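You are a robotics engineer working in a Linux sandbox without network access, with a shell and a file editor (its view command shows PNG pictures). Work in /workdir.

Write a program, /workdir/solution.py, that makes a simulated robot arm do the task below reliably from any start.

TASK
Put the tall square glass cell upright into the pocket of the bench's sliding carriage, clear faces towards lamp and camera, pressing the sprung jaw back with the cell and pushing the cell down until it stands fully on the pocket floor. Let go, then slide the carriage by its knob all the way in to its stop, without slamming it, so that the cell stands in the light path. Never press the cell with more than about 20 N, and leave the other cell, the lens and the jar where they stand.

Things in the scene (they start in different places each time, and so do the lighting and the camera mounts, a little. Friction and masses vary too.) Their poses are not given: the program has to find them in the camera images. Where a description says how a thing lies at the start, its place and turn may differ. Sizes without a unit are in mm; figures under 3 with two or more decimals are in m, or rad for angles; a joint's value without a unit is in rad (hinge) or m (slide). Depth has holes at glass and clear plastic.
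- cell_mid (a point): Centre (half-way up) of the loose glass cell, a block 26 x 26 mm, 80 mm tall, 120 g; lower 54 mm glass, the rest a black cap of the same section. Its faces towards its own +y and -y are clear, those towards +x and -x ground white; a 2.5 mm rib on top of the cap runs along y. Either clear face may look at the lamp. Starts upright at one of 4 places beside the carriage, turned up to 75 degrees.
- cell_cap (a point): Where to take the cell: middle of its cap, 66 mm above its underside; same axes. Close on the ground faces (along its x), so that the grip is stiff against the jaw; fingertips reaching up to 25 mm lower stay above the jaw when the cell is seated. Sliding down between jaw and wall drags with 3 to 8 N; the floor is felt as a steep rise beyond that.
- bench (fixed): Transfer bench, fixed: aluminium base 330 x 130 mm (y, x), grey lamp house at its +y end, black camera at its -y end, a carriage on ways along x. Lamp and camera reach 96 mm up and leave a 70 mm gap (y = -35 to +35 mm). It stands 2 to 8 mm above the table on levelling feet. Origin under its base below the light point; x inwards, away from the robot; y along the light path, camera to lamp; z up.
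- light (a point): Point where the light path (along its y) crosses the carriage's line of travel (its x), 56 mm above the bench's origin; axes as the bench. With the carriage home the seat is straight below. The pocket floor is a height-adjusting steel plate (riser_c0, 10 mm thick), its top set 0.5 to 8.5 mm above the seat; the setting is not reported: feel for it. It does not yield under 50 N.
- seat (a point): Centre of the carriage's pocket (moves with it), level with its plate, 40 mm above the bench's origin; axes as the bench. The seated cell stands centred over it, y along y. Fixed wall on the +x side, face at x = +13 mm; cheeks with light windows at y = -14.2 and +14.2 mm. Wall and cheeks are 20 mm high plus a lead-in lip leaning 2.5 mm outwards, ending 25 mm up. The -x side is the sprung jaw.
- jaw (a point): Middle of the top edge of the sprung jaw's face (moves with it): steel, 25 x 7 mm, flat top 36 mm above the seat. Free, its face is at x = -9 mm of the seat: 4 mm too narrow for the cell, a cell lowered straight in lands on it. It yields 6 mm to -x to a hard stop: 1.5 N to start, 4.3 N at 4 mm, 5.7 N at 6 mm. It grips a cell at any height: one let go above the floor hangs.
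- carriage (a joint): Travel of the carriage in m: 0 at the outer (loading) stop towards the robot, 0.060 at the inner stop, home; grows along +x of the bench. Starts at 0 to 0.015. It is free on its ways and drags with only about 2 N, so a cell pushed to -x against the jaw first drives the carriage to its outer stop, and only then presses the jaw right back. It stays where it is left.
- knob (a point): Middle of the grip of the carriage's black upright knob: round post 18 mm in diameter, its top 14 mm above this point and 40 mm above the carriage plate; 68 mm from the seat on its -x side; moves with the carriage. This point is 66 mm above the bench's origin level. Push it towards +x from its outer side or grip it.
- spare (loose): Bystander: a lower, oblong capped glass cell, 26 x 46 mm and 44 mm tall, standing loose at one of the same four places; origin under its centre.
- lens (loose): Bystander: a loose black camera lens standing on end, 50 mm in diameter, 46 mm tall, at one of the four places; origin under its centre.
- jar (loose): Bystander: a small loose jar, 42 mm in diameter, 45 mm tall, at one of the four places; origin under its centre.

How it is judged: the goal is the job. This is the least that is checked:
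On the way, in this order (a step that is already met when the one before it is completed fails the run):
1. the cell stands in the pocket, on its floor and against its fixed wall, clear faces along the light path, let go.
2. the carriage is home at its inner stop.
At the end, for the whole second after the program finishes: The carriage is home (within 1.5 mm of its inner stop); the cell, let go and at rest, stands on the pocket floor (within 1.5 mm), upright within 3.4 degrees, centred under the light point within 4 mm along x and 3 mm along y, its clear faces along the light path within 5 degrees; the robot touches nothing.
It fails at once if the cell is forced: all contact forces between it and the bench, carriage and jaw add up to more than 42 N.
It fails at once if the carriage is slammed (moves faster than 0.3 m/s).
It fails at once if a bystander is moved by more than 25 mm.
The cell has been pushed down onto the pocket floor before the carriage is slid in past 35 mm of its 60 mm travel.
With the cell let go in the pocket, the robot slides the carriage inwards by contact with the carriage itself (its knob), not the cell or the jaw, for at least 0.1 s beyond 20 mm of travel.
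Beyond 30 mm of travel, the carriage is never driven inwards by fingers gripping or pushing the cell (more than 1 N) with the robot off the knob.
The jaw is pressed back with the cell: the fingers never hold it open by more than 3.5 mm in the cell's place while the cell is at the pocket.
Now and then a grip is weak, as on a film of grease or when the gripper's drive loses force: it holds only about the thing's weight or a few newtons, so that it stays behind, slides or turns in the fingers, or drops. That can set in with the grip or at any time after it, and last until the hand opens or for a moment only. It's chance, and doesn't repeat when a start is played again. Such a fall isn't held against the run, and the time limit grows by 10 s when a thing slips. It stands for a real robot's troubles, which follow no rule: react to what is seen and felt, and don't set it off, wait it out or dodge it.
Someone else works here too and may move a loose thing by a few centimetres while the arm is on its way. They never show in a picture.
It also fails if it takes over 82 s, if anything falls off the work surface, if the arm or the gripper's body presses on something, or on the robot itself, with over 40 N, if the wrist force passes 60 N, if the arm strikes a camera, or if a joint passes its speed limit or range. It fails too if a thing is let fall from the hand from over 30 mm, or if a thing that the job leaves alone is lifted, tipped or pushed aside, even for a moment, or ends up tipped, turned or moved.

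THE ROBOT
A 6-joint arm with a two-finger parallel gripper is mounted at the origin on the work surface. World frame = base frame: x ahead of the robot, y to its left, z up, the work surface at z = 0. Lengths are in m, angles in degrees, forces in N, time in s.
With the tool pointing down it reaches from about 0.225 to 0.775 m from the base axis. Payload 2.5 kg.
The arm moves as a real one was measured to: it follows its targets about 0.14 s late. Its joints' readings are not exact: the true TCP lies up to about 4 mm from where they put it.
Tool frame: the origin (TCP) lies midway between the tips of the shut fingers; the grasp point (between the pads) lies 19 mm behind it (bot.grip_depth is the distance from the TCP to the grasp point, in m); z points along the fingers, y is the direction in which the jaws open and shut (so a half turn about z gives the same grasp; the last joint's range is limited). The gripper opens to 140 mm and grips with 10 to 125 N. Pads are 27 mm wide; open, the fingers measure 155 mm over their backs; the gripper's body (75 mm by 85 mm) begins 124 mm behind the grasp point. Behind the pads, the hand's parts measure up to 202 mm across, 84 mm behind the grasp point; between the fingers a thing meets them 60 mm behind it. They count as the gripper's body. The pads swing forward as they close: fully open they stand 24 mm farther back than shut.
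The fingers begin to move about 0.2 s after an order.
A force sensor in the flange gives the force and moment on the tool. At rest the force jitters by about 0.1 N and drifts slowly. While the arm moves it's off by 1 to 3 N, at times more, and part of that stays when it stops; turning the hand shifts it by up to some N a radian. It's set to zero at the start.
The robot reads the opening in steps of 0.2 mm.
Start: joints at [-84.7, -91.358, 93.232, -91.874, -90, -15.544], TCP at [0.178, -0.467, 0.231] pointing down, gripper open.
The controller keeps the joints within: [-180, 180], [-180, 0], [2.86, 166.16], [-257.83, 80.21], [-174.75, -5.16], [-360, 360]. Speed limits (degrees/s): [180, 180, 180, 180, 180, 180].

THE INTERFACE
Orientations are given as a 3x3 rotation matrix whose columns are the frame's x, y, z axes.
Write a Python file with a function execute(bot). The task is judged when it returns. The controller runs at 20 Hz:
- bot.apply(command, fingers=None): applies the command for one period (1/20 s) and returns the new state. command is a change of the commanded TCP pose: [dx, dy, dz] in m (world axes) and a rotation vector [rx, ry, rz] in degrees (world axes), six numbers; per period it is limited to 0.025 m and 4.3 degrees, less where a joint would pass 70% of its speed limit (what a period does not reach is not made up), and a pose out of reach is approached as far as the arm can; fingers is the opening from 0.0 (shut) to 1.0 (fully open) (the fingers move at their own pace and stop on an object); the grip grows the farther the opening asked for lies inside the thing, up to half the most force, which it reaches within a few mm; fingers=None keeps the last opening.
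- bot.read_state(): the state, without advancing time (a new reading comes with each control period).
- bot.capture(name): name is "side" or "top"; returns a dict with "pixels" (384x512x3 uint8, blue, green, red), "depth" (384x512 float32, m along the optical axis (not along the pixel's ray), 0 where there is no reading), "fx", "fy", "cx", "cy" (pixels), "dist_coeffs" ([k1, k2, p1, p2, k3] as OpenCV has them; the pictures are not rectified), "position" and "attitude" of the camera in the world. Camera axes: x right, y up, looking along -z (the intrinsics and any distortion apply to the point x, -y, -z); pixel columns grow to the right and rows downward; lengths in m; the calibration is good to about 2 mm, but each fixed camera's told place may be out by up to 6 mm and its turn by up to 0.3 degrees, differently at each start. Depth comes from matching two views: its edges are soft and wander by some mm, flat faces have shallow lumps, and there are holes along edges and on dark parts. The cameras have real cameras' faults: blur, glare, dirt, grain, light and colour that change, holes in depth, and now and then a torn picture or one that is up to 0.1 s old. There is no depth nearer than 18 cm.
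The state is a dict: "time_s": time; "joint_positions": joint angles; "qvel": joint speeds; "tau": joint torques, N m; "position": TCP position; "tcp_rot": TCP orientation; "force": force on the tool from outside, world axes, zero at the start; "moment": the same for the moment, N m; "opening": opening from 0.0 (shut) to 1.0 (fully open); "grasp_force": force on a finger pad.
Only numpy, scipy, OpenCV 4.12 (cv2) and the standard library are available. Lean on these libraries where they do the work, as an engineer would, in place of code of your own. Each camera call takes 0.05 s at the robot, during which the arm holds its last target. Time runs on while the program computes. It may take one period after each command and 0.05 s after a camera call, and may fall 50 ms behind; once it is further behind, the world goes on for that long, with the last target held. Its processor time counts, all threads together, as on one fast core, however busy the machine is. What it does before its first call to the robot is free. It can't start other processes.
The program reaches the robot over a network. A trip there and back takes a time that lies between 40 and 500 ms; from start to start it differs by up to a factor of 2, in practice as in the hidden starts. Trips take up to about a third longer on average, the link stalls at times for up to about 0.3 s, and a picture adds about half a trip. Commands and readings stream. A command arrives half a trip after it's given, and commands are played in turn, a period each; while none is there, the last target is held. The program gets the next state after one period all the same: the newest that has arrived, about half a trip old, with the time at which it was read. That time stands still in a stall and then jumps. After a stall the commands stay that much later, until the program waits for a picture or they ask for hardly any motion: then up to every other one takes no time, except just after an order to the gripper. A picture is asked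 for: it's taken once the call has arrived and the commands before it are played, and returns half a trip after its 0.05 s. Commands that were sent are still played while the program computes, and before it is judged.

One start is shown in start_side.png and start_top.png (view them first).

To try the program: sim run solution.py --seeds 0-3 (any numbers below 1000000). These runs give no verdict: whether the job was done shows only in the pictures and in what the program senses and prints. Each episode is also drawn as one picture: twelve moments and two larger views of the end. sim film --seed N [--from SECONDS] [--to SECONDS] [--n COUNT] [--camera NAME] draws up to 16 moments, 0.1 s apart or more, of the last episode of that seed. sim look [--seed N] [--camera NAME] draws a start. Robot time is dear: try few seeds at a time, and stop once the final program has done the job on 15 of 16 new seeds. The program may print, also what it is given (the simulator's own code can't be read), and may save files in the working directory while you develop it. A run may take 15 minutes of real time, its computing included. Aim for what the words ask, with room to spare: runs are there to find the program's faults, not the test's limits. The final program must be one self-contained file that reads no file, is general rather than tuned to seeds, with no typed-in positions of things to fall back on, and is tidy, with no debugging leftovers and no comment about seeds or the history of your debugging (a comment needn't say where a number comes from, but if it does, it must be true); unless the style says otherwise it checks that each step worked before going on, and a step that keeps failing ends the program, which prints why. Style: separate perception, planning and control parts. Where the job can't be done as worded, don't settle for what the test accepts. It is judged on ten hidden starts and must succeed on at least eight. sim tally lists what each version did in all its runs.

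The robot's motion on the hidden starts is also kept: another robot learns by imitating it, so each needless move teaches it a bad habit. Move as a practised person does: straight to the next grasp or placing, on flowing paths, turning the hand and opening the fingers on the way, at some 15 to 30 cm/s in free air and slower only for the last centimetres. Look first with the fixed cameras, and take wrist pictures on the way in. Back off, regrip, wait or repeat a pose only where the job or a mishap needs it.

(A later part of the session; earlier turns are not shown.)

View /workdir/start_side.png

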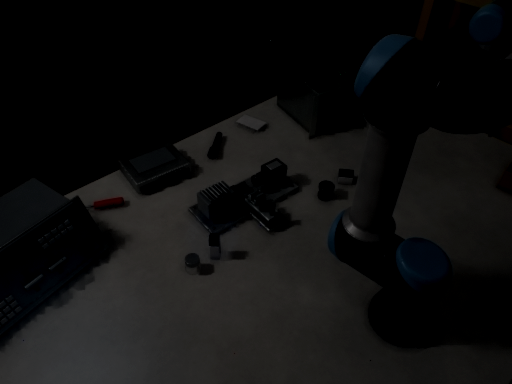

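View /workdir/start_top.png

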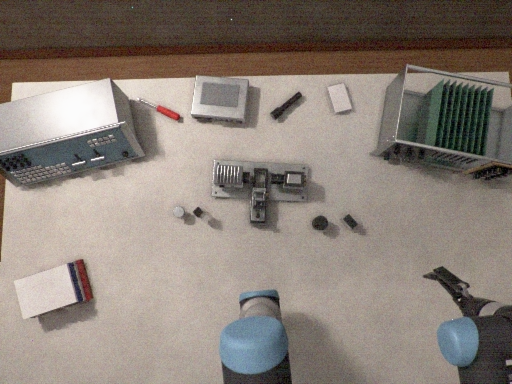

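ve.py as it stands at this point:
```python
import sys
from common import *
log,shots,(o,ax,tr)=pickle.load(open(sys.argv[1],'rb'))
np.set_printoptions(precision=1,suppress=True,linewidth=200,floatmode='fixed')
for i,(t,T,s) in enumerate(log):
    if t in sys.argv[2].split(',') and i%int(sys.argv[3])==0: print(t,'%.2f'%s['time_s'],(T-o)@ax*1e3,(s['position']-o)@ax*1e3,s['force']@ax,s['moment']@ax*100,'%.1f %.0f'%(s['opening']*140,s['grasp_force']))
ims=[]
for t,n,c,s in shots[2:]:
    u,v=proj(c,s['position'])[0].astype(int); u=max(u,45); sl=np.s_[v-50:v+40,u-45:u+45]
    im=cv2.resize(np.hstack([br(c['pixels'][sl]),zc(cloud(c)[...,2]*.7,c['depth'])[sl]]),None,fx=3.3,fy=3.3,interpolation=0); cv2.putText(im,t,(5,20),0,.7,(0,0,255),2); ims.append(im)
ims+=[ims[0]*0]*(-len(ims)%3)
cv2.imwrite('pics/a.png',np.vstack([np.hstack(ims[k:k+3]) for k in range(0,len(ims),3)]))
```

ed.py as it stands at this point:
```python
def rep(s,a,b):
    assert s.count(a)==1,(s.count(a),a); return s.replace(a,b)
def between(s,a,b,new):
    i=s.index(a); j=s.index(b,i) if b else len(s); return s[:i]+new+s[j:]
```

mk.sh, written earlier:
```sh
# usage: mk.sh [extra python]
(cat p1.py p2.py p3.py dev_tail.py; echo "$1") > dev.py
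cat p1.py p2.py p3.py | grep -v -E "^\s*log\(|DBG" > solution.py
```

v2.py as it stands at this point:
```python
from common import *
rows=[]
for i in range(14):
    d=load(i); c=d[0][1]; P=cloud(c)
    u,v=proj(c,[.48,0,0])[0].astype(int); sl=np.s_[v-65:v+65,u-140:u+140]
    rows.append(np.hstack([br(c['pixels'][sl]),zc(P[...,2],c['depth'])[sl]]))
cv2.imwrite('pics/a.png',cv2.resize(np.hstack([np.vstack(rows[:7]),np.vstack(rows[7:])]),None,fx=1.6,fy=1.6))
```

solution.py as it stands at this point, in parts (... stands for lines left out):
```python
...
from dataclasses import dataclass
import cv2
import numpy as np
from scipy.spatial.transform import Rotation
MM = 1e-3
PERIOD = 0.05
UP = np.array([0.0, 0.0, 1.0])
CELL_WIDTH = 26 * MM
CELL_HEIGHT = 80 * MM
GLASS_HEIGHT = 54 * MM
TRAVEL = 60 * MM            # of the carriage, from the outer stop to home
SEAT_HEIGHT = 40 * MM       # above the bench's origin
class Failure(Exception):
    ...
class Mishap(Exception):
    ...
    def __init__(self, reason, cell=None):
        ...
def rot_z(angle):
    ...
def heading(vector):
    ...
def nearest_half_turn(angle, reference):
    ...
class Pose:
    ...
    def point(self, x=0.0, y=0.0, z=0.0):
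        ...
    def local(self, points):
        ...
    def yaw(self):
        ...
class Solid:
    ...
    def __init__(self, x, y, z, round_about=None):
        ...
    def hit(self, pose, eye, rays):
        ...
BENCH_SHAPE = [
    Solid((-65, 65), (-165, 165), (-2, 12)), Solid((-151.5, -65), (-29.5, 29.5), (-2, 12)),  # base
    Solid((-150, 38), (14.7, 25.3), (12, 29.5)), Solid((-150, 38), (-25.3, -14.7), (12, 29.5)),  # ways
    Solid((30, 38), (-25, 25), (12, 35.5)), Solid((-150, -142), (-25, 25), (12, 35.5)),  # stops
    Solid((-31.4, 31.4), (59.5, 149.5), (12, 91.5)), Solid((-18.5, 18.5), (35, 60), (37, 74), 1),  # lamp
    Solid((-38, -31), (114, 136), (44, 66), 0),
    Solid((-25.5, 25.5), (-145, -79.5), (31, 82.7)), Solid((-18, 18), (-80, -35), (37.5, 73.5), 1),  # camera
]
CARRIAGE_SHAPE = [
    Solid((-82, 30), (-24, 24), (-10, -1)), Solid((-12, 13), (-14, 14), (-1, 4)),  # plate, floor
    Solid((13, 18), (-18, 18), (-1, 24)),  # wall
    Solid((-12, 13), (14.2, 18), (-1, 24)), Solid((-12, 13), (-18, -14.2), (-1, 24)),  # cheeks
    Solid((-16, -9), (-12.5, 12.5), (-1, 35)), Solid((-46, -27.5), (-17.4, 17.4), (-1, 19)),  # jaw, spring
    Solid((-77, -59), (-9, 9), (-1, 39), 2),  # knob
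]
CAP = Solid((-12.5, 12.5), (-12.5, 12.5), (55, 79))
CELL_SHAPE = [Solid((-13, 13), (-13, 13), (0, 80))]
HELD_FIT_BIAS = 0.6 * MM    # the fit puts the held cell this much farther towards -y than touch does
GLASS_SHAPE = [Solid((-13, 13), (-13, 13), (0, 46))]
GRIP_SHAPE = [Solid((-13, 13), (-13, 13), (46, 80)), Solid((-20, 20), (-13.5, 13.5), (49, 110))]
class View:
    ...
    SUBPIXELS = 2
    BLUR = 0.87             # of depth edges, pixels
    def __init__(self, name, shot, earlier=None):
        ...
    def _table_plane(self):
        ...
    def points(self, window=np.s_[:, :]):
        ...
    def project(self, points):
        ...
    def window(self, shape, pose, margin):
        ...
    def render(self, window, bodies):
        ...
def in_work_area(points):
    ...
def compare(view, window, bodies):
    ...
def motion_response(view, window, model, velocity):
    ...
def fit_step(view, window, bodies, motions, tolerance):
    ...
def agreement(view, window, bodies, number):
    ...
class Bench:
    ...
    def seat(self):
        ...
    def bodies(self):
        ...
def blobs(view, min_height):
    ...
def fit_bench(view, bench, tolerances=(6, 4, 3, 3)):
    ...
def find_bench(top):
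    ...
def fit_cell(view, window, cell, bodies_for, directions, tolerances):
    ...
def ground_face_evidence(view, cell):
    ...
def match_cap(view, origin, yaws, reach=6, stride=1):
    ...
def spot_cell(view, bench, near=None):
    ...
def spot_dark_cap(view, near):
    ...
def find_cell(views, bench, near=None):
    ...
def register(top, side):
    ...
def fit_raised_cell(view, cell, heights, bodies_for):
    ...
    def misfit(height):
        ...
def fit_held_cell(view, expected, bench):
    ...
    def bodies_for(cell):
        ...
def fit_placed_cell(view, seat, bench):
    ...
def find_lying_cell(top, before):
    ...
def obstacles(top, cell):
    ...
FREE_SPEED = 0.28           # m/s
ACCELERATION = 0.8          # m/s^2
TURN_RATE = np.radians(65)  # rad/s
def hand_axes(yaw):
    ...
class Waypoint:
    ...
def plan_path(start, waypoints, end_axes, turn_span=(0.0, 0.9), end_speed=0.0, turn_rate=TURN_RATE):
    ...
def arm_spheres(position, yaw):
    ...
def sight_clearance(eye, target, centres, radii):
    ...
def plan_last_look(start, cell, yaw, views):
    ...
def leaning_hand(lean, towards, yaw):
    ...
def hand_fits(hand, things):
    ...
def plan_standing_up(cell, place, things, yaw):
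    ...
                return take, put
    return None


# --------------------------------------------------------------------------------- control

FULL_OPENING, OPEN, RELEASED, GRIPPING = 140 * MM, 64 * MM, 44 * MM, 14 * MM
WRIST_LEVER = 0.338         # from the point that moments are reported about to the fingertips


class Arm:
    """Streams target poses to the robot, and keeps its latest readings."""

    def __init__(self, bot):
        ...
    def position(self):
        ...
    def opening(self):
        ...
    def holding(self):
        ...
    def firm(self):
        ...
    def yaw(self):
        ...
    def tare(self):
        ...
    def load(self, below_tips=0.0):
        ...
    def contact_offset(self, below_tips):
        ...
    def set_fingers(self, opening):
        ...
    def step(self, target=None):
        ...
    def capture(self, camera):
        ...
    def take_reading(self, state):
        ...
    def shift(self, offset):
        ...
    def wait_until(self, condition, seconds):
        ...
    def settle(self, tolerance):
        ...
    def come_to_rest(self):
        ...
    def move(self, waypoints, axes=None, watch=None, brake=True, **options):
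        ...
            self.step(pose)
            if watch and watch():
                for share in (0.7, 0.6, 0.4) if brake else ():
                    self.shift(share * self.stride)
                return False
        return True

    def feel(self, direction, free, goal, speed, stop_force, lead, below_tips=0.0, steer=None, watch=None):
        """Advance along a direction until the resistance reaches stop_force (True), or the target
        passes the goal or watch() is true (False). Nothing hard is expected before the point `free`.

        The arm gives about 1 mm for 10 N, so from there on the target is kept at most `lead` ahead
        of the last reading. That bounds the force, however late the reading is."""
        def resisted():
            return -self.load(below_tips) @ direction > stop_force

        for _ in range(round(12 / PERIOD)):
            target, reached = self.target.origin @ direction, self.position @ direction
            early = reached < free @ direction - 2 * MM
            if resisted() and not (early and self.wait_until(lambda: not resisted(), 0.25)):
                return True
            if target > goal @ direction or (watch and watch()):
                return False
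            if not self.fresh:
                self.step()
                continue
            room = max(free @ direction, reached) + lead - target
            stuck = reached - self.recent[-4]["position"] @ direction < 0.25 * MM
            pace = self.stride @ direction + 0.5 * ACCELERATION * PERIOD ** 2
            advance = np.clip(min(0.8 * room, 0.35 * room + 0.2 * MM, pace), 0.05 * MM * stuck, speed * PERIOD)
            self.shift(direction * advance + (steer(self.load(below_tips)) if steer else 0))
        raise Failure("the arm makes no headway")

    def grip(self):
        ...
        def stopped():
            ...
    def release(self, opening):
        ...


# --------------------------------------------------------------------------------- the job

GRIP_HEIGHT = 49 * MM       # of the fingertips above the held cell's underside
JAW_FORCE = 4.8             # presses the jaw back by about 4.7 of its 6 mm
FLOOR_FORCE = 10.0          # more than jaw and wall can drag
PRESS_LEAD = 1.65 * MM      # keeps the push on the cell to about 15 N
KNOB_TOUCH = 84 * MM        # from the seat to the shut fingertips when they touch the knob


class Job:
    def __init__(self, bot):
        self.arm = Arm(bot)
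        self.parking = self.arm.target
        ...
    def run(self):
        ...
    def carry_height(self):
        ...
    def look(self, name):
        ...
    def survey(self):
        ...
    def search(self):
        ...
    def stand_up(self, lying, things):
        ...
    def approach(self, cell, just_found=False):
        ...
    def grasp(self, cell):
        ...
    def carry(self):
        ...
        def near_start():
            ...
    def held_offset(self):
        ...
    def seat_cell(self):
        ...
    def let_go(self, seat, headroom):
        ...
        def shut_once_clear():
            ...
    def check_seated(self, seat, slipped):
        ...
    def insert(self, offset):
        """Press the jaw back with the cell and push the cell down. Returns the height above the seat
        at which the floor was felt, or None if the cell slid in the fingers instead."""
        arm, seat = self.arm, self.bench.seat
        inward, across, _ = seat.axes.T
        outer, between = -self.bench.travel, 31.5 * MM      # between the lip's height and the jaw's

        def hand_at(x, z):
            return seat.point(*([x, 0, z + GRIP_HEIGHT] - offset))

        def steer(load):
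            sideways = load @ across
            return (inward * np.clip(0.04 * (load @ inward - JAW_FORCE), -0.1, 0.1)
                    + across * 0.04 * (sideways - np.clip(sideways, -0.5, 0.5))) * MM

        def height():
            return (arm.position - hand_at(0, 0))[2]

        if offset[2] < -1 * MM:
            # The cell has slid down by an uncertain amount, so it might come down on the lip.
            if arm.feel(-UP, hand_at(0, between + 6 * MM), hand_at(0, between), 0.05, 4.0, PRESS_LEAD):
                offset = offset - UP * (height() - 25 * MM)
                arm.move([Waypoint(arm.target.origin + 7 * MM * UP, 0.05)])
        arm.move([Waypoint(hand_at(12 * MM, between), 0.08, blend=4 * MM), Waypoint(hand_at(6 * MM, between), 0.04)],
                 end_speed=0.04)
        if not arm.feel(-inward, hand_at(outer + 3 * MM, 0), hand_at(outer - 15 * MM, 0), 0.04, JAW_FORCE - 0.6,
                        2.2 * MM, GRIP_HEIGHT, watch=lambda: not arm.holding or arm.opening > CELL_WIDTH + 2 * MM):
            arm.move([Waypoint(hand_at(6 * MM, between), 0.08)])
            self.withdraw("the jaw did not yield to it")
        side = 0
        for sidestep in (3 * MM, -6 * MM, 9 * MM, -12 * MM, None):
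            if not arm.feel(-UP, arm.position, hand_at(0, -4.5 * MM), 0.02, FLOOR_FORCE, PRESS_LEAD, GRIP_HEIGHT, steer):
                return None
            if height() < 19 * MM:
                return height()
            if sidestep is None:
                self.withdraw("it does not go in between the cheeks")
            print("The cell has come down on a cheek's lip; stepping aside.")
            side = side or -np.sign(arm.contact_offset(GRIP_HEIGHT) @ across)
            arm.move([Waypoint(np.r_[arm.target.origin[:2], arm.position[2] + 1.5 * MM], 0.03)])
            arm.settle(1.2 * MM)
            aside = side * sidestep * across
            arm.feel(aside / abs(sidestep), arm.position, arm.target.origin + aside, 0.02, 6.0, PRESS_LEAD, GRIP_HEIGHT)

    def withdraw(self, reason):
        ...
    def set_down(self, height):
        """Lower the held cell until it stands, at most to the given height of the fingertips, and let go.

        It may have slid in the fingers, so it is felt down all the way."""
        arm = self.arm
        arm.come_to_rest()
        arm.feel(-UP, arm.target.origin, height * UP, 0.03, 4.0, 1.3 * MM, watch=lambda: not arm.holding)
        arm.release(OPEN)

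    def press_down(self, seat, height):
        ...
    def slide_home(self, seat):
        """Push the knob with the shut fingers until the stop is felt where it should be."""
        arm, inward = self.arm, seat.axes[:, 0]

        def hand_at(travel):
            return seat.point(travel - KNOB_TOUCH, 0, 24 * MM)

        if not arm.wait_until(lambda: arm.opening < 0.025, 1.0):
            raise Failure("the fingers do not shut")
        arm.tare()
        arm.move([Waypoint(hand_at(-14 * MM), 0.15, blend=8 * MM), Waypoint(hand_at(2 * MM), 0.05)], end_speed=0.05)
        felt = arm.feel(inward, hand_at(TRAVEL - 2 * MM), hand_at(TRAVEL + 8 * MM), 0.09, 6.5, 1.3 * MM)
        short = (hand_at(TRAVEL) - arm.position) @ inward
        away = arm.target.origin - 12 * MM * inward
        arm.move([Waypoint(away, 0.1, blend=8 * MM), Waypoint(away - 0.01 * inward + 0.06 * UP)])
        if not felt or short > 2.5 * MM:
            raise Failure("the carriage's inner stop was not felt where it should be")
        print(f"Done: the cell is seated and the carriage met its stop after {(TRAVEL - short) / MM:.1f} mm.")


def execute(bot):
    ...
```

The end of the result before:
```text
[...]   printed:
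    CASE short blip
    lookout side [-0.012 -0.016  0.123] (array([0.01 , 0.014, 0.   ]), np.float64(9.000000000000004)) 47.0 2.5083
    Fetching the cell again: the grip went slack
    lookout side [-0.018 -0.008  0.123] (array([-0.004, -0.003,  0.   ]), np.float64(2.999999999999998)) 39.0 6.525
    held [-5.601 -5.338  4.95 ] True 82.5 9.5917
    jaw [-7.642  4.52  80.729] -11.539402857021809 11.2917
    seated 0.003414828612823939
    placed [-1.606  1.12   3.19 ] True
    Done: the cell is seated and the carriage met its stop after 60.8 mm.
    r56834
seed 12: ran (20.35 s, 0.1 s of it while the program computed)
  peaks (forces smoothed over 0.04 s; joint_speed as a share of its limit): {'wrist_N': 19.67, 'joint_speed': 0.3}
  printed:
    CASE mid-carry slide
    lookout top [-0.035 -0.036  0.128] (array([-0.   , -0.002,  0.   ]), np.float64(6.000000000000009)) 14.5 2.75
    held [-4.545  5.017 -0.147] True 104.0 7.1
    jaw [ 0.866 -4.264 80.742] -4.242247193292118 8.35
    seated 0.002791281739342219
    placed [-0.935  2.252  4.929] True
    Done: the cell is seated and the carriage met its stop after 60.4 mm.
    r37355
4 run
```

```bash
cd /workdir; python3 ve.py data/r95597.pkl insert,let_go 4 | head -40; python3 ve.py data/r95597.pkl press_down 4;  python3 - <<'E'
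import pickle,numpy as np
for f in('r37355','r56834','r95597','r61368'):
    log,_,(o,ax,_)=pickle.load(open(f'data/{f}.pkl','rb')); F=np.array([np.linalg.norm(s['force']) for _,_,s in log]); i=F.argmax(); print(f)
    for t,T,s in log[i-7:i+3]: print('  ',t,round(s['time_s'],2),((T-o)@ax*1e3).round(2),((s['position']-o)@ax*1e3).round(2),(s['force']@ax).round(1),round(s['opening']*140,1))
E
```

```text
insert 10.78 [16.8  1.3 92.7] [ 13.7   0.3 102.1] [-0.4 -1.3  0.1] [0.7 4.3 1.0] 24.9 35
insert 10.98 [19.0  2.6 80.9] [17.5  1.6 90.4] [ 0.3 -0.5  0.1] [ 3.0 -2.3 -1.4] 24.9 35
insert 11.18 [11.1  2.7 80.5] [16.9  2.5 81.3] [ 0.7 -0.0 -1.4] [ 2.9 -5.3 -2.2] 24.9 35
insert 11.38 [ 8.4  2.7 80.5] [10.8  2.7 80.5] [ 0.1 -0.1 -0.5] [ 2.1  2.1 -1.6] 24.9 35
insert 11.58 [ 7.1  2.7 80.5] [ 8.7  2.7 80.6] [ 2.9 -0.8 -0.8] [  4.6 -82.9   1.9] 24.9 35
insert 11.78 [ 5.6  2.7 80.5] [ 7.2  2.7 80.6] [ 3.5 -0.5 -1.3] [  6.2 -97.9   2.1] 24.9 35
insert 11.98 [ 4.1  2.7 80.5] [ 5.8  2.7 80.6] [ 4.7 -0.7 -1.1] [   6.7 -131.4    1.4] 24.9 35
insert 12.18 [ 2.7  2.7 80.5] [ 4.4  2.7 80.7] [ 5.4 -0.2 -1.1] [   6.5 -163.7    1.9] 24.9 35
insert 12.38 [ 2.7  2.7 78.9] [ 3.5  2.6 80.2] [ 5.3 -0.1 -1.1] [  -3.9 -182.9    5.0] 24.9 35
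insert 12.58 [ 2.7  2.7 77.7] [ 3.4  2.6 79.0] [ 5.5 -0.7 -0.6] [  -3.0 -187.2    4.5] 24.9 35
insert 12.78 [ 2.7  2.7 76.6] [ 3.4  2.6 77.9] [ 5.7 -0.8 -0.4] [  -3.2 -186.5    5.1] 24.9 35
insert 12.98 [ 2.7  2.7 75.4] [ 3.4  2.6 76.7] [ 5.2 -1.4 -0.4] [  -3.6 -186.5    5.8] 24.9 35
insert 13.18 [ 2.7  2.7 74.3] [ 3.4  2.6 75.6] [ 5.9 -1.1 -0.4] [  -4.0 -186.7    5.3] 24.9 35
insert 13.38 [ 2.7  2.7 73.1] [ 3.4  2.6 74.5] [ 5.8 -0.9 -0.1] [  -3.1 -186.5    4.0] 24.9 35
insert 13.58 [ 2.7  2.7 72.0] [ 3.4  2.6 73.3] [ 5.7 -0.8 -0.6] [  -3.7 -186.3    5.2] 24.9 35
insert 13.78 [ 2.7  2.7 70.9] [ 3.4  2.6 72.2] [ 5.4 -0.9 -0.2] [  -3.3 -185.2    6.6] 24.9 35
insert 13.98 [ 2.7  2.7 69.7] [ 3.4  2.6 71.0] [ 5.6 -0.6  0.4] [   1.3 -185.1    6.0] 24.9 35
insert 14.18 [ 2.7  2.7 68.6] [ 3.4  2.7 69.9] [ 6.1 -0.9  0.8] [  18.4 -184.1    5.4] 24.9 35
insert 14.38 [ 2.7  2.7 67.5] [ 3.4  2.7 68.8] [ 5.7 -0.1  0.6] [  18.2 -186.1    4.9] 24.9 35
insert 14.58 [ 2.6  2.7 66.4] [ 3.4  2.7 67.7] [ 5.5  0.0 -0.3] [  15.8 -185.4    5.5] 24.9 35
insert 14.78 [ 2.6  2.7 65.3] [ 3.4  2.7 66.6] [ 5.8 -0.2  0.4] [  15.5 -184.9    5.0] 24.9 35
insert 14.98 [ 2.6  2.7 64.1] [ 3.4  2.7 65.4] [ 5.7 -0.6  0.3] [  17.2 -185.4    5.4] 24.9 35
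insert 15.18 [ 2.6  2.7 63.0] [ 3.4  2.7 64.3] [ 5.7 -0.3  0.0] [  17.4 -185.1    5.4] 24.9 35
insert 15.38 [ 2.6  2.7 61.9] [ 3.4  2.7 63.2] [ 5.9 -0.5  0.4] [  18.0 -185.1    6.2] 24.9 35
insert 15.58 [ 2.6  2.7 60.8] [ 3.4  2.7 62.1] [5.6 0.0 0.0] [  16.7 -184.3    6.0] 24.9 35
insert 15.78 [ 2.6  2.7 59.6] [ 3.3  2.7 60.9] [5.4 0.2 0.2] [  17.6 -184.2    5.2] 24.9 35
insert 15.98 [ 2.6  2.7 58.5] [ 3.3  2.7 59.8] [5.5 0.3 0.4] [  18.5 -184.6    6.3] 24.9 35
insert 16.18 [ 2.6  2.7 57.4] [ 3.3  2.7 58.7] [ 5.3 -0.2  0.3] [  18.5 -183.7    4.9] 24.9 35
insert 16.38 [ 2.6  2.7 56.2] [ 3.3  2.7 57.6] [ 5.5 -0.2  0.2] [  19.2 -185.2    6.2] 24.9 35
insert 16.58 [ 2.6  2.7 55.1] [ 3.3  2.7 56.4] [ 5.7 -0.7  0.1] [  18.8 -184.3    7.5] 24.9 35
insert 16.78 [ 2.6  2.7 54.0] [ 3.3  2.7 55.3] [ 5.5 -0.4  0.3] [  18.7 -184.1    6.5] 24.9 35
insert 16.98 [ 2.6  2.7 52.9] [ 3.3  2.7 54.2] [ 5.6 -0.2  0.2] [  19.5 -184.4    6.5] 24.9 35
insert 17.18 [ 2.5  2.7 51.9] [ 3.5  2.8 53.3] [ 4.8 -0.2  4.3] [  20.3 -162.1    6.8] 24.9 36
insert 17.38 [ 2.5  2.7 51.0] [ 3.5  2.8 52.5] [ 5.0 -0.4  4.5] [  13.5 -172.8    7.5] 24.9 37
insert 17.58 [ 2.4  2.7 50.2] [ 3.5  2.7 51.6] [ 5.4 -0.6  4.4] [   5.8 -180.7    6.6] 24.9 37
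insert 17.78 [ 2.4  2.7 49.4] [ 3.5  2.7 50.8] [ 5.8 -0.7  5.0] [   2.6 -183.6    6.3] 24.9 38
insert 17.98 [ 2.4  2.7 48.6] [ 3.5  2.7 50.0] [ 5.6 -1.2  4.2] [   2.2 -185.4    6.5] 24.9 39
insert 18.18 [ 2.4  2.7 47.8] [ 3.5  2.7 49.2] [ 5.9 -1.0  3.7] [   0.4 -194.8    6.0] 25.1 35
insert 18.38 [ 2.4  2.7 47.0] [ 3.5  2.7 48.4] [ 6.0 -0.8  3.6] [  -0.7 -193.1    6.5] 25.1 35
insert 18.58 [ 2.5  2.7 46.2] [ 3.5  2.7 47.6] [ 5.7 -1.4  3.3] [  -1.1 -191.3    6.2] 25.1 35
press_down 20.69 [-94.3   2.8 117.1] [-91.0   2.8 118.6] [ 0.2 -0.8  0.1] [ 0.5 11.9 -0.4] 0.0 0
press_down 20.89 [-78.0   2.8 109.8] [-92.4   2.8 115.1] [ 0.2 -0.3 -0.0] [ 1.7 12.3 -1.2] 0.0 0
press_down 21.09 [-33.0   2.8 109.7] [-70.8   2.9 110.5] [-1.0  0.4  0.0] [ 1.7 14.2 -0.1] 0.0 0
press_down 21.29 [ -1.6   2.8 109.4] [-28.1   2.9 110.0] [ 0.8 -0.8  0.4] [  0.8 -12.1   0.7] 0.0 0
press_down 21.49 [  3.6   2.8 101.7] [ -1.6   2.7 107.7] [ 1.0 -1.5  0.6] [  1.2 -12.9   0.4] 0.0 0
press_down 21.69 [  3.6   2.8 101.7] [  3.2   2.7 102.2] [ 0.1 -0.5  0.2] [ 0.4 -2.4  0.4] 0.0 0
press_down 21.89 [  3.6   2.8 100.7] [  3.6   2.8 101.7] [ 0.2 -0.3 -0.1] [-0.1 -1.4  0.1] 0.0 0
press_down 22.09 [ 3.6  2.8 95.8] [ 3.7  2.8 99.5] [ 0.6 -0.8 -0.0] [ 0.2 -1.0 -0.7] 0.0 0
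press_down 22.29 [ 3.6  2.8 94.8] [ 3.6  2.8 95.8] [ 0.5 -0.8 -0.1] [ 0.5 -1.6  0.6] 0.0 0
press_down 22.49 [ 3.6  2.8 93.2] [ 3.6  2.8 94.5] [ 0.3 -0.2  0.0] [ 0.1 -1.8 -0.5] 0.0 0
press_down 22.69 [ 3.6  2.8 91.8] [ 3.6  2.8 93.0] [ 0.9 -0.0  0.4] [ 2.4 -0.7 -2.1] 0.0 0
press_down 22.89 [ 3.6  2.8 90.3] [ 3.6  2.8 91.6] [ 0.6 -0.7  0.7] [ 1.6  0.1 -1.1] 0.0 0
press_down 23.09 [ 3.6  2.8 88.9] [ 3.6  2.8 90.1] [ 0.8 -0.7  0.6] [2.7 0.1 0.5] 0.0 0
press_down 23.29 [ 3.6  2.8 87.5] [ 3.6  2.8 88.7] [ 0.8 -0.6  0.1] [ 2.1 -1.3 -1.9] 0.0 0
press_down 23.49 [ 3.6  2.8 86.0] [ 3.6  2.8 87.3] [ 0.7 -0.8  0.7] [ 1.9 -0.6 -0.5] 0.0 0
press_down 23.69 [ 3.6  2.8 86.1] [ 4.2  2.8 86.7] [-1.9 -1.1 15.6] [-30.0  71.9  -0.1] 0.0 8
press_down 23.89 [ -0.8   2.8 100.4] [ 3.4  2.7 89.4] [ 1.0 -0.4 -0.5] [ 0.7 -3.3 -1.4] 0.0 0
press_down 24.09 [-32.3   2.7 106.7] [ -5.4   2.7 100.5] [ 1.7 -0.3 -0.3] [  0.4 -16.7  -0.0] 0.0 0
press_down 24.29 [-78.4   2.7 115.1] [-41.0   2.8 108.3] [ 1.7 -0.2 -0.0] [ 0.5 -2.9 -1.6] 0.0 0
r37355
   insert 14.3 [ 3.49 -4.47 50.58] [ 4.26 -4.57 51.89] [ 5.5 -0.2  4.2] 23.9
   insert 14.35 [ 3.46 -4.48 50.37] [ 4.38 -4.56 51.83] [ 4.1 -0.7  8.2] 23.9
   insert 14.4 [ 3.38 -4.5  50.29] [ 4.44 -4.54 51.79] [ 2.3 -1.2 12.3] 23.9
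   let_go 14.45 [ 3.38 -4.5  50.29] [ 4.48 -4.52 51.75] [ 1.1 -1.4 16.2] 23.9
   let_go 14.5 [ 3.38 -4.5  50.29] [ 4.51 -4.5  51.73] [-0.  -1.8 18.8] 23.9
   let_go 14.55 [ 3.38 -4.5  50.29] [ 4.5  -4.5  51.71] [-0.4 -2.  19.3] 23.9
   let_go 14.6 [ 3.38 -4.5  50.29] [ 4.51 -4.5  51.71] [-0.4 -2.  20. ] 23.9
   let_go 14.65 [ 3.38 -4.5  50.29] [ 4.51 -4.5  51.7 ] [-0.3 -1.9 20.4] 23.9
   let_go 14.7 [ 3.38 -4.5  50.29] [ 3.96 -4.51 51.1 ] [1.5 0.5 0.1] 31.8
   let_go 14.74 [ 3.38 -4.5  50.29] [ 3.48 -4.5  50.56] [1.7 0.4 0.8] 41.7
r56834
   insert 16.59 [ 2.44  4.52 51.52] [ 3.13  4.48 52.78] [4.7 1.3 0.5] 23.9
   insert 16.64 [ 2.44  4.52 51.25] [ 3.14  4.47 52.52] [4.2 1.3 3.1] 23.9
   insert 16.69 [ 2.43  4.52 50.99] [ 3.3   4.42 52.46] [4.  1.4 6.3] 23.9
   insert 16.74 [ 2.39  4.52 50.89] [ 3.44  4.38 52.41] [3.6 1.5 9.5] 23.9
   let_go 16.79 [ 2.39  4.52 50.89] [ 3.56  4.35 52.37] [ 2.3  1.9 12.8] 23.9
   let_go 16.84 [ 2.39  4.52 50.89] [ 3.64  4.32 52.35] [ 2.1  2.1 14.4] 23.9
   let_go 16.89 [ 2.39  4.52 50.89] [ 3.69  4.3  52.34] [ 1.8  2.2 15.3] 23.9
   let_go 16.94 [ 2.39  4.52 50.89] [ 3.69  4.3  52.32] [ 1.8  2.1 15.5] 23.9
   let_go 16.99 [ 2.39  4.52 50.89] [ 3.7   4.3  52.32] [4.  1.5 4.2] 24.9
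   let_go 17.04 [ 2.39  4.52 50.89] [ 2.75  4.46 51.44] [-0.5  1.6  0.1] 35.9
r95597
   press_down 23.39 [ 3.63  2.76 86.76] [ 3.63  2.76 87.99] [ 0.7 -0.5  0.7] 0.0
   press_down 23.44 [ 3.63  2.76 86.4 ] [ 3.63  2.76 87.63] [ 0.5 -0.7  0.5] 0.0
   press_down 23.49 [ 3.63  2.76 86.04] [ 3.63  2.76 87.27] [ 0.7 -0.8  0.7] 0.0
   press_down 23.54 [ 3.63  2.76 85.68] [ 3.63  2.76 86.91] [ 0.4 -0.3  2.2] 0.0
   press_down 23.59 [ 3.63  2.76 85.32] [ 3.8   2.78 86.81] [-1.2 -1.1  8.7] 0.0
   press_down 23.64 [ 3.63  2.76 85.16] [ 3.97  2.8  86.74] [-1.6 -1.1 12.3] 0.0
   press_down 23.69 [ 3.63  2.76 86.14] [ 4.19  2.82 86.69] [-1.9 -1.1 15.6] 0.0
   press_down 23.74 [ 3.63  2.76 89.09] [ 4.36  2.82 86.67] [-1.5 -1.4 16.8] 0.0
   press_down 23.79 [ 3.53  2.76 93.88] [ 4.25  2.81 86.8 ] [ 0.  -1.   8.2] 0.0
   press_down 23.84 [ 2.15  2.75 97.87] [ 3.75  2.76 87.31] [ 1.  -0.8 -0.7] 0.0
r61368
   insert 15.12 [ 0.55 -2.57 51.81] [ 1.27 -2.55 53.05] [ 5.6 -4.2  0.1] 23.9
   insert 15.18 [ 0.55 -2.57 51.55] [ 1.36 -2.56 52.94] [ 5.1 -4.1  4.7] 23.9
   insert 15.22 [ 0.52 -2.57 51.42] [ 1.49 -2.56 52.89] [ 4.2 -4.4  7.4] 23.9
   insert 15.28 [ 0.47 -2.57 51.35] [ 1.59 -2.56 52.86] [ 3.9 -4.5  9.3] 23.9
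   let_go 15.32 [ 0.47 -2.57 51.35] [ 1.67 -2.54 52.83] [ 3.5 -4.2 10.9] 23.9
   let_go 15.38 [ 0.47 -2.57 51.35] [ 1.7  -2.55 52.81] [ 3.3 -4.5 11.9] 23.9
   let_go 15.43 [ 0.47 -2.57 51.35] [ 1.71 -2.54 52.8 ] [ 3.4 -4.4 12.4] 23.9
   let_go 15.47 [ 0.47 -2.57 51.35] [ 1.71 -2.54 52.8 ] [ 2.9 -4.5 12.9] 23.9
   let_go 15.53 [ 0.47 -2.57 51.35] [ 1.7  -2.54 52.79] [ 4.8 -3.6  1.1] 24.9
   let_go 15.57 [ 0.47 -2.57 51.35] [ 0.8  -2.57 51.9 ] [ 0.8 -3.9 -0.5] 35.9
```

```bash
cd /workdir; python3 - <<'E'
from ed import *
s=open('p3.py').read()
s=between(s,"PRESS_LEAD = ","KNOB_TOUCH =","PRESS_FORCE = 16.0          # about the most that the cell is pushed down with\n")
s=rep(s,"WRIST_LEVER = ","COMPLIANCE = 0.17 * MM      # the arm's give per N and per m of reach, about\nWRIST_LEVER = ")
s=rep(s,"speed, stop_force, lead, below_tips=0.0, steer=None, watch=None):","speed, stop_force, most_force, below_tips=0.0, steer=None, watch=None):")
s=rep(s,"""        The arm gives about 1 mm for 10 N, so from there on the target is kept at most `lead` ahead
        of the last reading. That bounds the force, however late the reading is.\"\"\"
""","""        From there on the target leads the last reading by no more than the arm gives under most_force.
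        That bounds the force, however late the reading is.\"\"\"
        lead = most_force * COMPLIANCE * np.linalg.norm(self.position[:2])

""")
s=rep(s,"""            if not arm.feel(-UP, arm.position, hand_at(0, -4.5 * MM), 0.02, FLOOR_FORCE, PRESS_LEAD, GRIP_HEIGHT, steer):
                return None
            if height() < 19 * MM:
                return height()
""","""            if not arm.feel(-UP, arm.position, hand_at(0, -4.5 * MM), 0.02, FLOOR_FORCE, PRESS_FORCE,
                            GRIP_HEIGHT, steer):
                return None
            if height() < 19 * MM:
                arm.shift(0.3 * MM * UP)
                return height()
""")
s=s.replace("PRESS_LEAD","PRESS_FORCE")
s=rep(s,"2.2 * MM, GRIP_HEIGHT","24.0, GRIP_HEIGHT")
s=rep(s,"0.03, 4.0, 1.3 * MM,","0.03, 4.0, 14.0,")
s=rep(s,"0.09, 6.5, 1.3 * MM)","0.09, 6.5, 15.0)")
open('p3.py','w').write(s)
E
sh mk.sh; awk 'length>120' solution.py; grep -n "feel(" -A1 solution.py; grep -nE "DBG|log\(|seed" solution.py; sim run solution.py --seeds 200-205 | grep -vE "drawn|printed"
```

```text
            arm.feel(aside / abs(sidestep), arm.position, arm.target.origin + aside, 0.02, 6.0, PRESS_FORCE, GRIP_HEIGHT)
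727:    def feel(self, direction, free, goal, speed, stop_force, most_force, below_tips=0.0, steer=None, watch=None):
728-        """Advance along a direction until the resistance reaches stop_force (True), or the target
--
1012:            if arm.feel(-UP, hand_at(0, between + 6 * MM), hand_at(0, between), 0.05, 4.0, PRESS_FORCE):
1013-                offset = offset - UP * (height() - 25 * MM)
--
1017:        if not arm.feel(-inward, hand_at(outer + 3 * MM, 0), hand_at(outer - 15 * MM, 0), 0.04, JAW_FORCE - 0.6,
1018-                        24.0, GRIP_HEIGHT, watch=lambda: not arm.holding or arm.opening > CELL_WIDTH + 2 * MM):
--
1023:            if not arm.feel(-UP, arm.position, hand_at(0, -4.5 * MM), 0.02, FLOOR_FORCE, PRESS_FORCE,
1024-                            GRIP_HEIGHT, steer):
--
1036:            arm.feel(aside / abs(sidestep), arm.position, arm.target.origin + aside, 0.02, 6.0, PRESS_FORCE, GRIP_HEIGHT)
1037-
--
1059:        arm.feel(-UP, arm.target.origin, height * UP, 0.03, 4.0, 14.0, watch=lambda: not arm.holding)
1060-        arm.release(OPEN)
--
1071:        felt = arm.feel(-UP, top + 7 * MM * UP, seat.point(z=CELL_HEIGHT - 6 * MM), 0.03, FLOOR_FORCE, PRESS_FORCE)
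1072-        floor = seat.local(arm.position)[2] - CELL_HEIGHT
--
1090:        felt = arm.feel(inward, hand_at(TRAVEL - 2 * MM), hand_at(TRAVEL + 8 * MM), 0.09, 6.5, 15.0)
1091-        short = (hand_at(TRAVEL) - arm.position) @ inward
seed 200: ran (21.82 s, 0.07 s of it while the program computed)
  peaks (forces smoothed over 0.04 s; joint_speed as a share of its limit): {'wrist_N': 12.39, 'joint_speed': 0.27}
    Done: the cell is seated and the carriage met its stop after 60.9 mm.
seed 201: ran (21.34 s, 0.09 s of it while the program computed)
  peaks (forces smoothed over 0.04 s; joint_speed as a share of its limit): {'wrist_N': 12.17, 'joint_speed': 0.3}
    Done: the cell is seated and the carriage met its stop after 60.8 mm.
seed 202: ran (19.78 s, 0.14 s of it while the program computed)
  peaks (forces smoothed over 0.04 s; joint_speed as a share of its limit): {'wrist_N': 12.1, 'joint_speed': 0.54}
    Done: the cell is seated and the carriage met its stop after 60.4 mm.
seed 203: ran (28.63 s, 0.14 s of it while the program computed)
  peaks (forces smoothed over 0.04 s; joint_speed as a share of its limit): {'wrist_N': 12.69, 'joint_speed': 0.51}; upsets: ['cell was moved 23 mm at 1.9 s']
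    Fetching the cell again: the grip went slack
    Done: the cell is seated and the carriage met its stop after 60.6 mm.
seed 204: ran (19.9 s, 0.16 s of it while the program computed)
  peaks (forces smoothed over 0.04 s; joint_speed as a share of its limit): {'wrist_N': 12.48, 'joint_speed': 0.41}
    Done: the cell is seated and the carriage met its stop after 60.4 mm.
seed 205: ran (24.02 s, 0.09 s of it while the program computed)
  peaks (forces smoothed over 0.04 s; joint_speed as a share of its limit): {'wrist_N': 12.46, 'joint_speed': 0.34}; upsets: ['cell was moved 21 mm at 3.1 s']
    Done: the cell is seated and the carriage met its stop after 60.6 mm.
6 run
```

```bash
cd /workdir; sim run solution.py --seeds 206-210 | grep -vE "drawn|printed"; sim run solution.py --seeds 211-215 | grep -vE "drawn|printed"; sim tally | tail -3; python3 - <<'E'
import cv2,glob,numpy as np
ims=[]
for k in range(200,216):
    im=cv2.imread(sorted(glob.glob(f'pics/film_*_{k}.png'))[-1])[675+130:675+310,600+130:600+370]
    im=cv2.resize((np.clip(im/np.percentile(im,99),0,1)**.7*255).astype('u1'),None,fx=2,fy=2,interpolation=cv2.INTER_CUBIC); cv2.putText(im,str(k),(5,25),0,.8,(0,0,255),2); ims.append(im)
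cv2.imwrite('pics/a.png',np.vstack([np.hstack(ims[k:k+4]) for k in range(0,16,4)]))
E
wc -l solution.py; grep -nE "^(def|class) |^# --|#" solution.py | cut -c1-150
```

View /workdir/pics/a.png

```text
seed 206: ran (22.65 s, 0.09 s of it while the program computed)
  peaks (forces smoothed over 0.04 s; joint_speed as a share of its limit): {'wrist_N': 11.17, 'joint_speed': 0.5}; upsets: ['cell was moved 22 mm at 3.0 s']
    Done: the cell is seated and the carriage met its stop after 60.4 mm.
seed 207: ran (22.74 s, 0.09 s of it while the program computed)
  peaks (forces smoothed over 0.04 s; joint_speed as a share of its limit): {'wrist_N': 11.92, 'joint_speed': 0.26}; upsets: ['cell was moved 16 mm at 2.7 s']
    Done: the cell is seated and the carriage met its stop after 60.9 mm.
seed 208: ran (20.45 s, 0.05 s of it while the program computed)
  peaks (forces smoothed over 0.04 s; joint_speed as a share of its limit): {'wrist_N': 11.97, 'joint_speed': 0.24}
    Done: the cell is seated and the carriage met its stop after 60.8 mm.
seed 209: ran (21.74 s, 0.12 s of it while the program computed)
  peaks (forces smoothed over 0.04 s; joint_speed as a share of its limit): {'wrist_N': 11.67, 'joint_speed': 0.39}
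    Done: the cell is seated and the carriage met its stop after 60.8 mm.
seed 210: ran (30.84 s, 0.06 s of it while the program computed)
  peaks (forces smoothed over 0.04 s; joint_speed as a share of its limit): {'wrist_N': 12.18, 'joint_speed': 0.3}; upsets: ['cell was moved 23 mm at 3.0 s']
    Fetching the cell again: the grip went slack
    Done: the cell is seated and the carriage met its stop after 60.9 mm.
5 run
seed 211: ran (19.93 s, 0.13 s of it while the program computed)
  peaks (forces smoothed over 0.04 s; joint_speed as a share of its limit): {'wrist_N': 11.85, 'joint_speed': 0.27}; upsets: ['cell was moved 22 mm at 3.1 s']
    Done: the cell is seated and the carriage met its stop after 60.6 mm.
seed 212: ran (19.84 s, 0.07 s of it while the program computed)
  peaks (forces smoothed over 0.04 s; joint_speed as a share of its limit): {'wrist_N': 13.53, 'joint_speed': 0.47}
    Done: the cell is seated and the carriage met its stop after 60.5 mm.
seed 213: ran (20.44 s, 0.13 s of it while the program computed)
  peaks (forces smoothed over 0.04 s; joint_speed as a share of its limit): {'wrist_N': 12.42, 'joint_speed': 0.28}
    Done: the cell is seated and the carriage met its stop after 61.0 mm.
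seed 214: ran (20.92 s, 0.05 s of it while the program computed)
  peaks (forces smoothed over 0.04 s; joint_speed as a share of its limit): {'wrist_N': 13.25, 'joint_speed': 0.32}; upsets: ['cell was moved 24 mm at 1.4 s']
    Done: the cell is seated and the carriage met its stop after 60.5 mm.
seed 215: ran (21.57 s, 0.07 s of it while the program computed)
  peaks (forces smoothed over 0.04 s; joint_speed as a share of its limit): {'wrist_N': 11.71, 'joint_speed': 0.31}; upsets: ['cell was moved 25 mm at 3.1 s']
    Done: the cell is seated and the carriage met its stop after 60.8 mm.
5 run
version 11, dev.py: 1 runs, on seeds 112; peak wrist force 61 N, highest fall 2 mm, largest shift of a thing to be left alone 0 mm
version 12, dev.py: 4 runs, on seeds 5,8,12,112; peak wrist force 20 N, highest fall 0 mm, largest shift of a thing to be left alone 0 mm
version 13, solution.py as it stands: 16 runs, on seeds 200-215; peak wrist force 14 N, highest fall 0 mm, largest shift of a thing to be left alone 0 mm
1103 solution.py
20:TRAVEL = 60 * MM            # of the carriage, from the outer stop to home
21:SEAT_HEIGHT = 40 * MM       # above the bench's origin
24:class Failure(Exception):
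28:class Mishap(Exception):
36:def rot_z(angle):
40:def heading(vector):
44:def nearest_half_turn(angle, reference):
49:# ------------------------------------------------------------------------------ perception
52:class Pose:
67:class Solid:
90:# Shapes in their own frames. Sizes that the task does not give were fitted to depth pictures.
92:    Solid((-65, 65), (-165, 165), (-2, 12)), Solid((-151.5, -65), (-29.5, 29.5), (-2, 12)),  # base
93:    Solid((-150, 38), (14.7, 25.3), (12, 29.5)), Solid((-150, 38), (-25.3, -14.7), (12, 29.5)),  # ways
94:    Solid((30, 38), (-25, 25), (12, 35.5)), Solid((-150, -142), (-25, 25), (12, 35.5)),  # stops
95:    Solid((-31.4, 31.4), (59.5, 149.5), (12, 91.5)), Solid((-18.5, 18.5), (35, 60), (37, 74), 1),  # lamp
97:    Solid((-25.5, 25.5), (-145, -79.5), (31, 82.7)), Solid((-18, 18), (-80, -35), (37.5, 73.5), 1),  # camera
100:    Solid((-82, 30), (-24, 24), (-10, -1)), Solid((-12, 13), (-14, 14), (-1, 4)),  # plate, floor
101:    Solid((13, 18), (-18, 18), (-1, 24)),  # wall
102:    Solid((-12, 13), (14.2, 18), (-1, 24)), Solid((-12, 13), (-18, -14.2), (-1, 24)),  # cheeks
103:    Solid((-16, -9), (-12.5, 12.5), (-1, 35)), Solid((-46, -27.5), (-17.4, 17.4), (-1, 19)),  # jaw, spring
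104:    Solid((-77, -59), (-9, 9), (-1, 39), 2),  # knob
108:HELD_FIT_BIAS = 0.6 * MM    # the fit puts the held cell this much farther towards -y than touch does
113:class View:
117:    BLUR = 0.87             # of depth edges, pixels
192:def in_work_area(points):
196:def compare(view, window, bodies):
203:def motion_response(view, window, model, velocity):
211:def fit_step(view, window, bodies, motions, tolerance):
230:def agreement(view, window, bodies, number):
240:class Bench:
253:def blobs(view, min_height):
264:def fit_bench(view, bench, tolerances=(6, 4, 3, 3)):
275:def find_bench(top):
294:def fit_cell(view, window, cell, bodies_for, directions, tolerances):
302:def ground_face_evidence(view, cell):
313:def match_cap(view, origin, yaws, reach=6, stride=1):
341:def spot_cell(view, bench, near=None):
361:def spot_dark_cap(view, near):
369:def find_cell(views, bench, near=None):
388:def register(top, side):
403:def fit_raised_cell(view, cell, heights, bodies_for):
419:def fit_held_cell(view, expected, bench):
429:def fit_placed_cell(view, seat, bench):
435:def find_lying_cell(top, before):
464:def obstacles(top, cell):
472:# -------------------------------------------------------------------------------- planning
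474:FREE_SPEED = 0.28           # m/s
475:ACCELERATION = 0.8          # m/s^2
476:TURN_RATE = np.radians(65)  # rad/s
479:def hand_axes(yaw):
485:class Waypoint:
487:    speed: float = FREE_SPEED   # on the way to it
488:    blend: float = 0.0          # the corner is rounded from this far before to this far after it
491:def plan_path(start, waypoints, end_axes, turn_span=(0.0, 0.9), end_speed=0.0, turn_rate=TURN_RATE):
533:def arm_spheres(position, yaw):
556:def sight_clearance(eye, target, centres, radii):
562:def plan_last_look(start, cell, yaw, views):
576:def leaning_hand(lean, towards, yaw):
582:def hand_fits(hand, things):
593:def plan_standing_up(cell, place, things, yaw):
609:# --------------------------------------------------------------------------------- control
612:COMPLIANCE = 0.17 * MM      # the arm's give per N and per m of reach, about
613:WRIST_LEVER = 0.338         # from the point that moments are reported about to the fingertips
616:class Arm:
774:# --------------------------------------------------------------------------------- the job
776:GRIP_HEIGHT = 49 * MM       # of the fingertips above the held cell's underside
777:JAW_FORCE = 4.8             # presses the jaw back by about 4.7 of its 6 mm
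778:FLOOR_FORCE = 10.0          # more than jaw and wall can drag
779:PRESS_FORCE = 16.0          # about the most that the cell is pushed down with
780:KNOB_TOUCH = 84 * MM        # from the seat to the shut fingertips when they touch the knob
783:class Job:
997:        outer, between = -self.bench.travel, 31.5 * MM      # between the lip's height and the jaw's
1011:            # The cell has slid down by an uncertain amount, so it might come down on the lip.
1099:def execute(bot):
```

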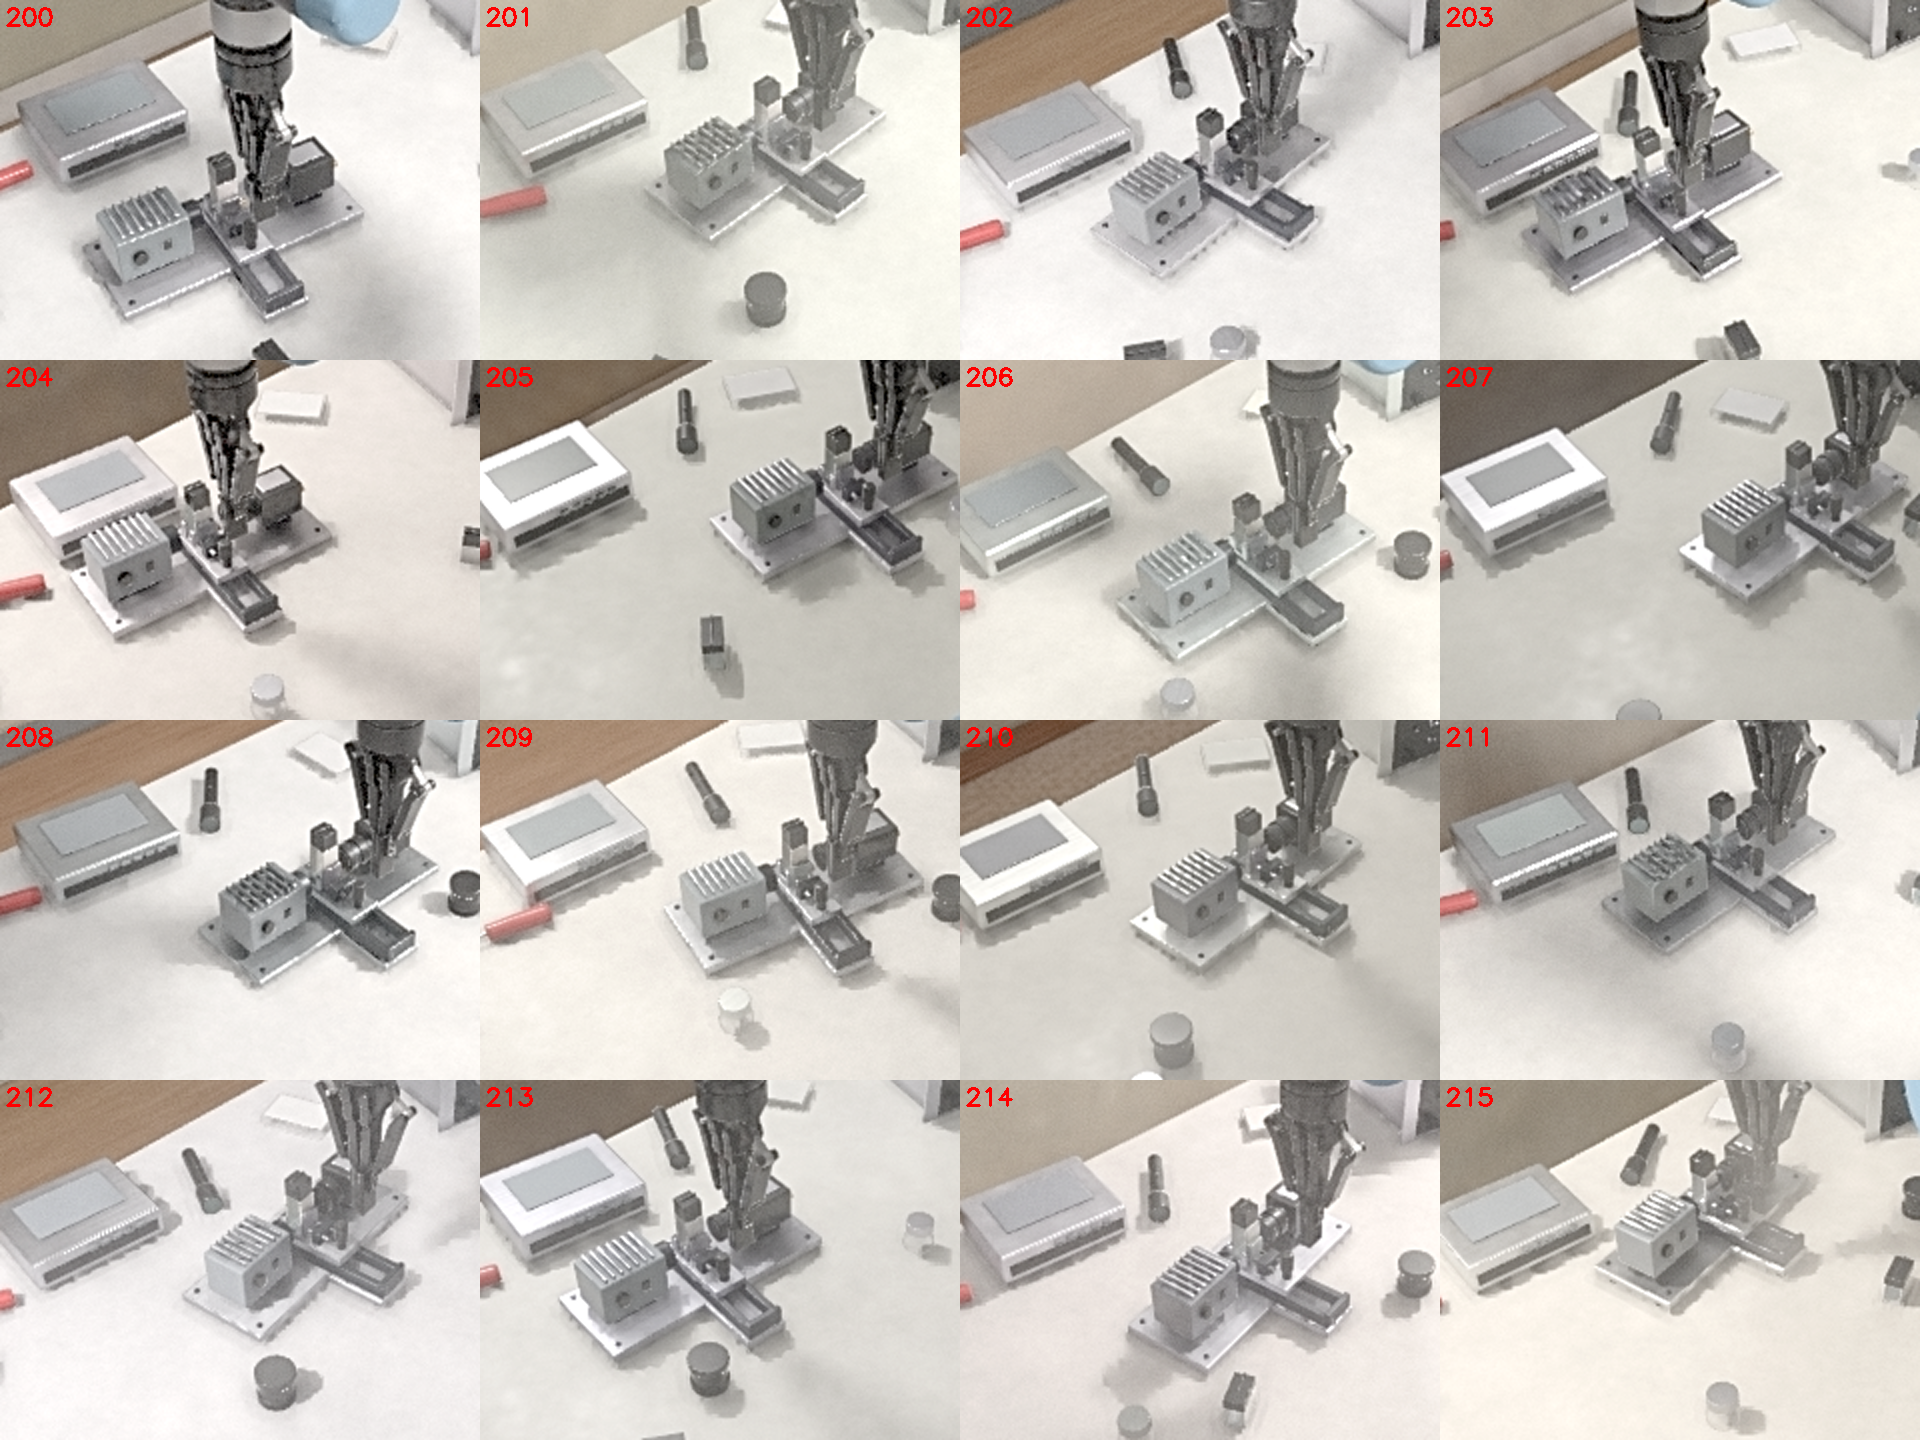

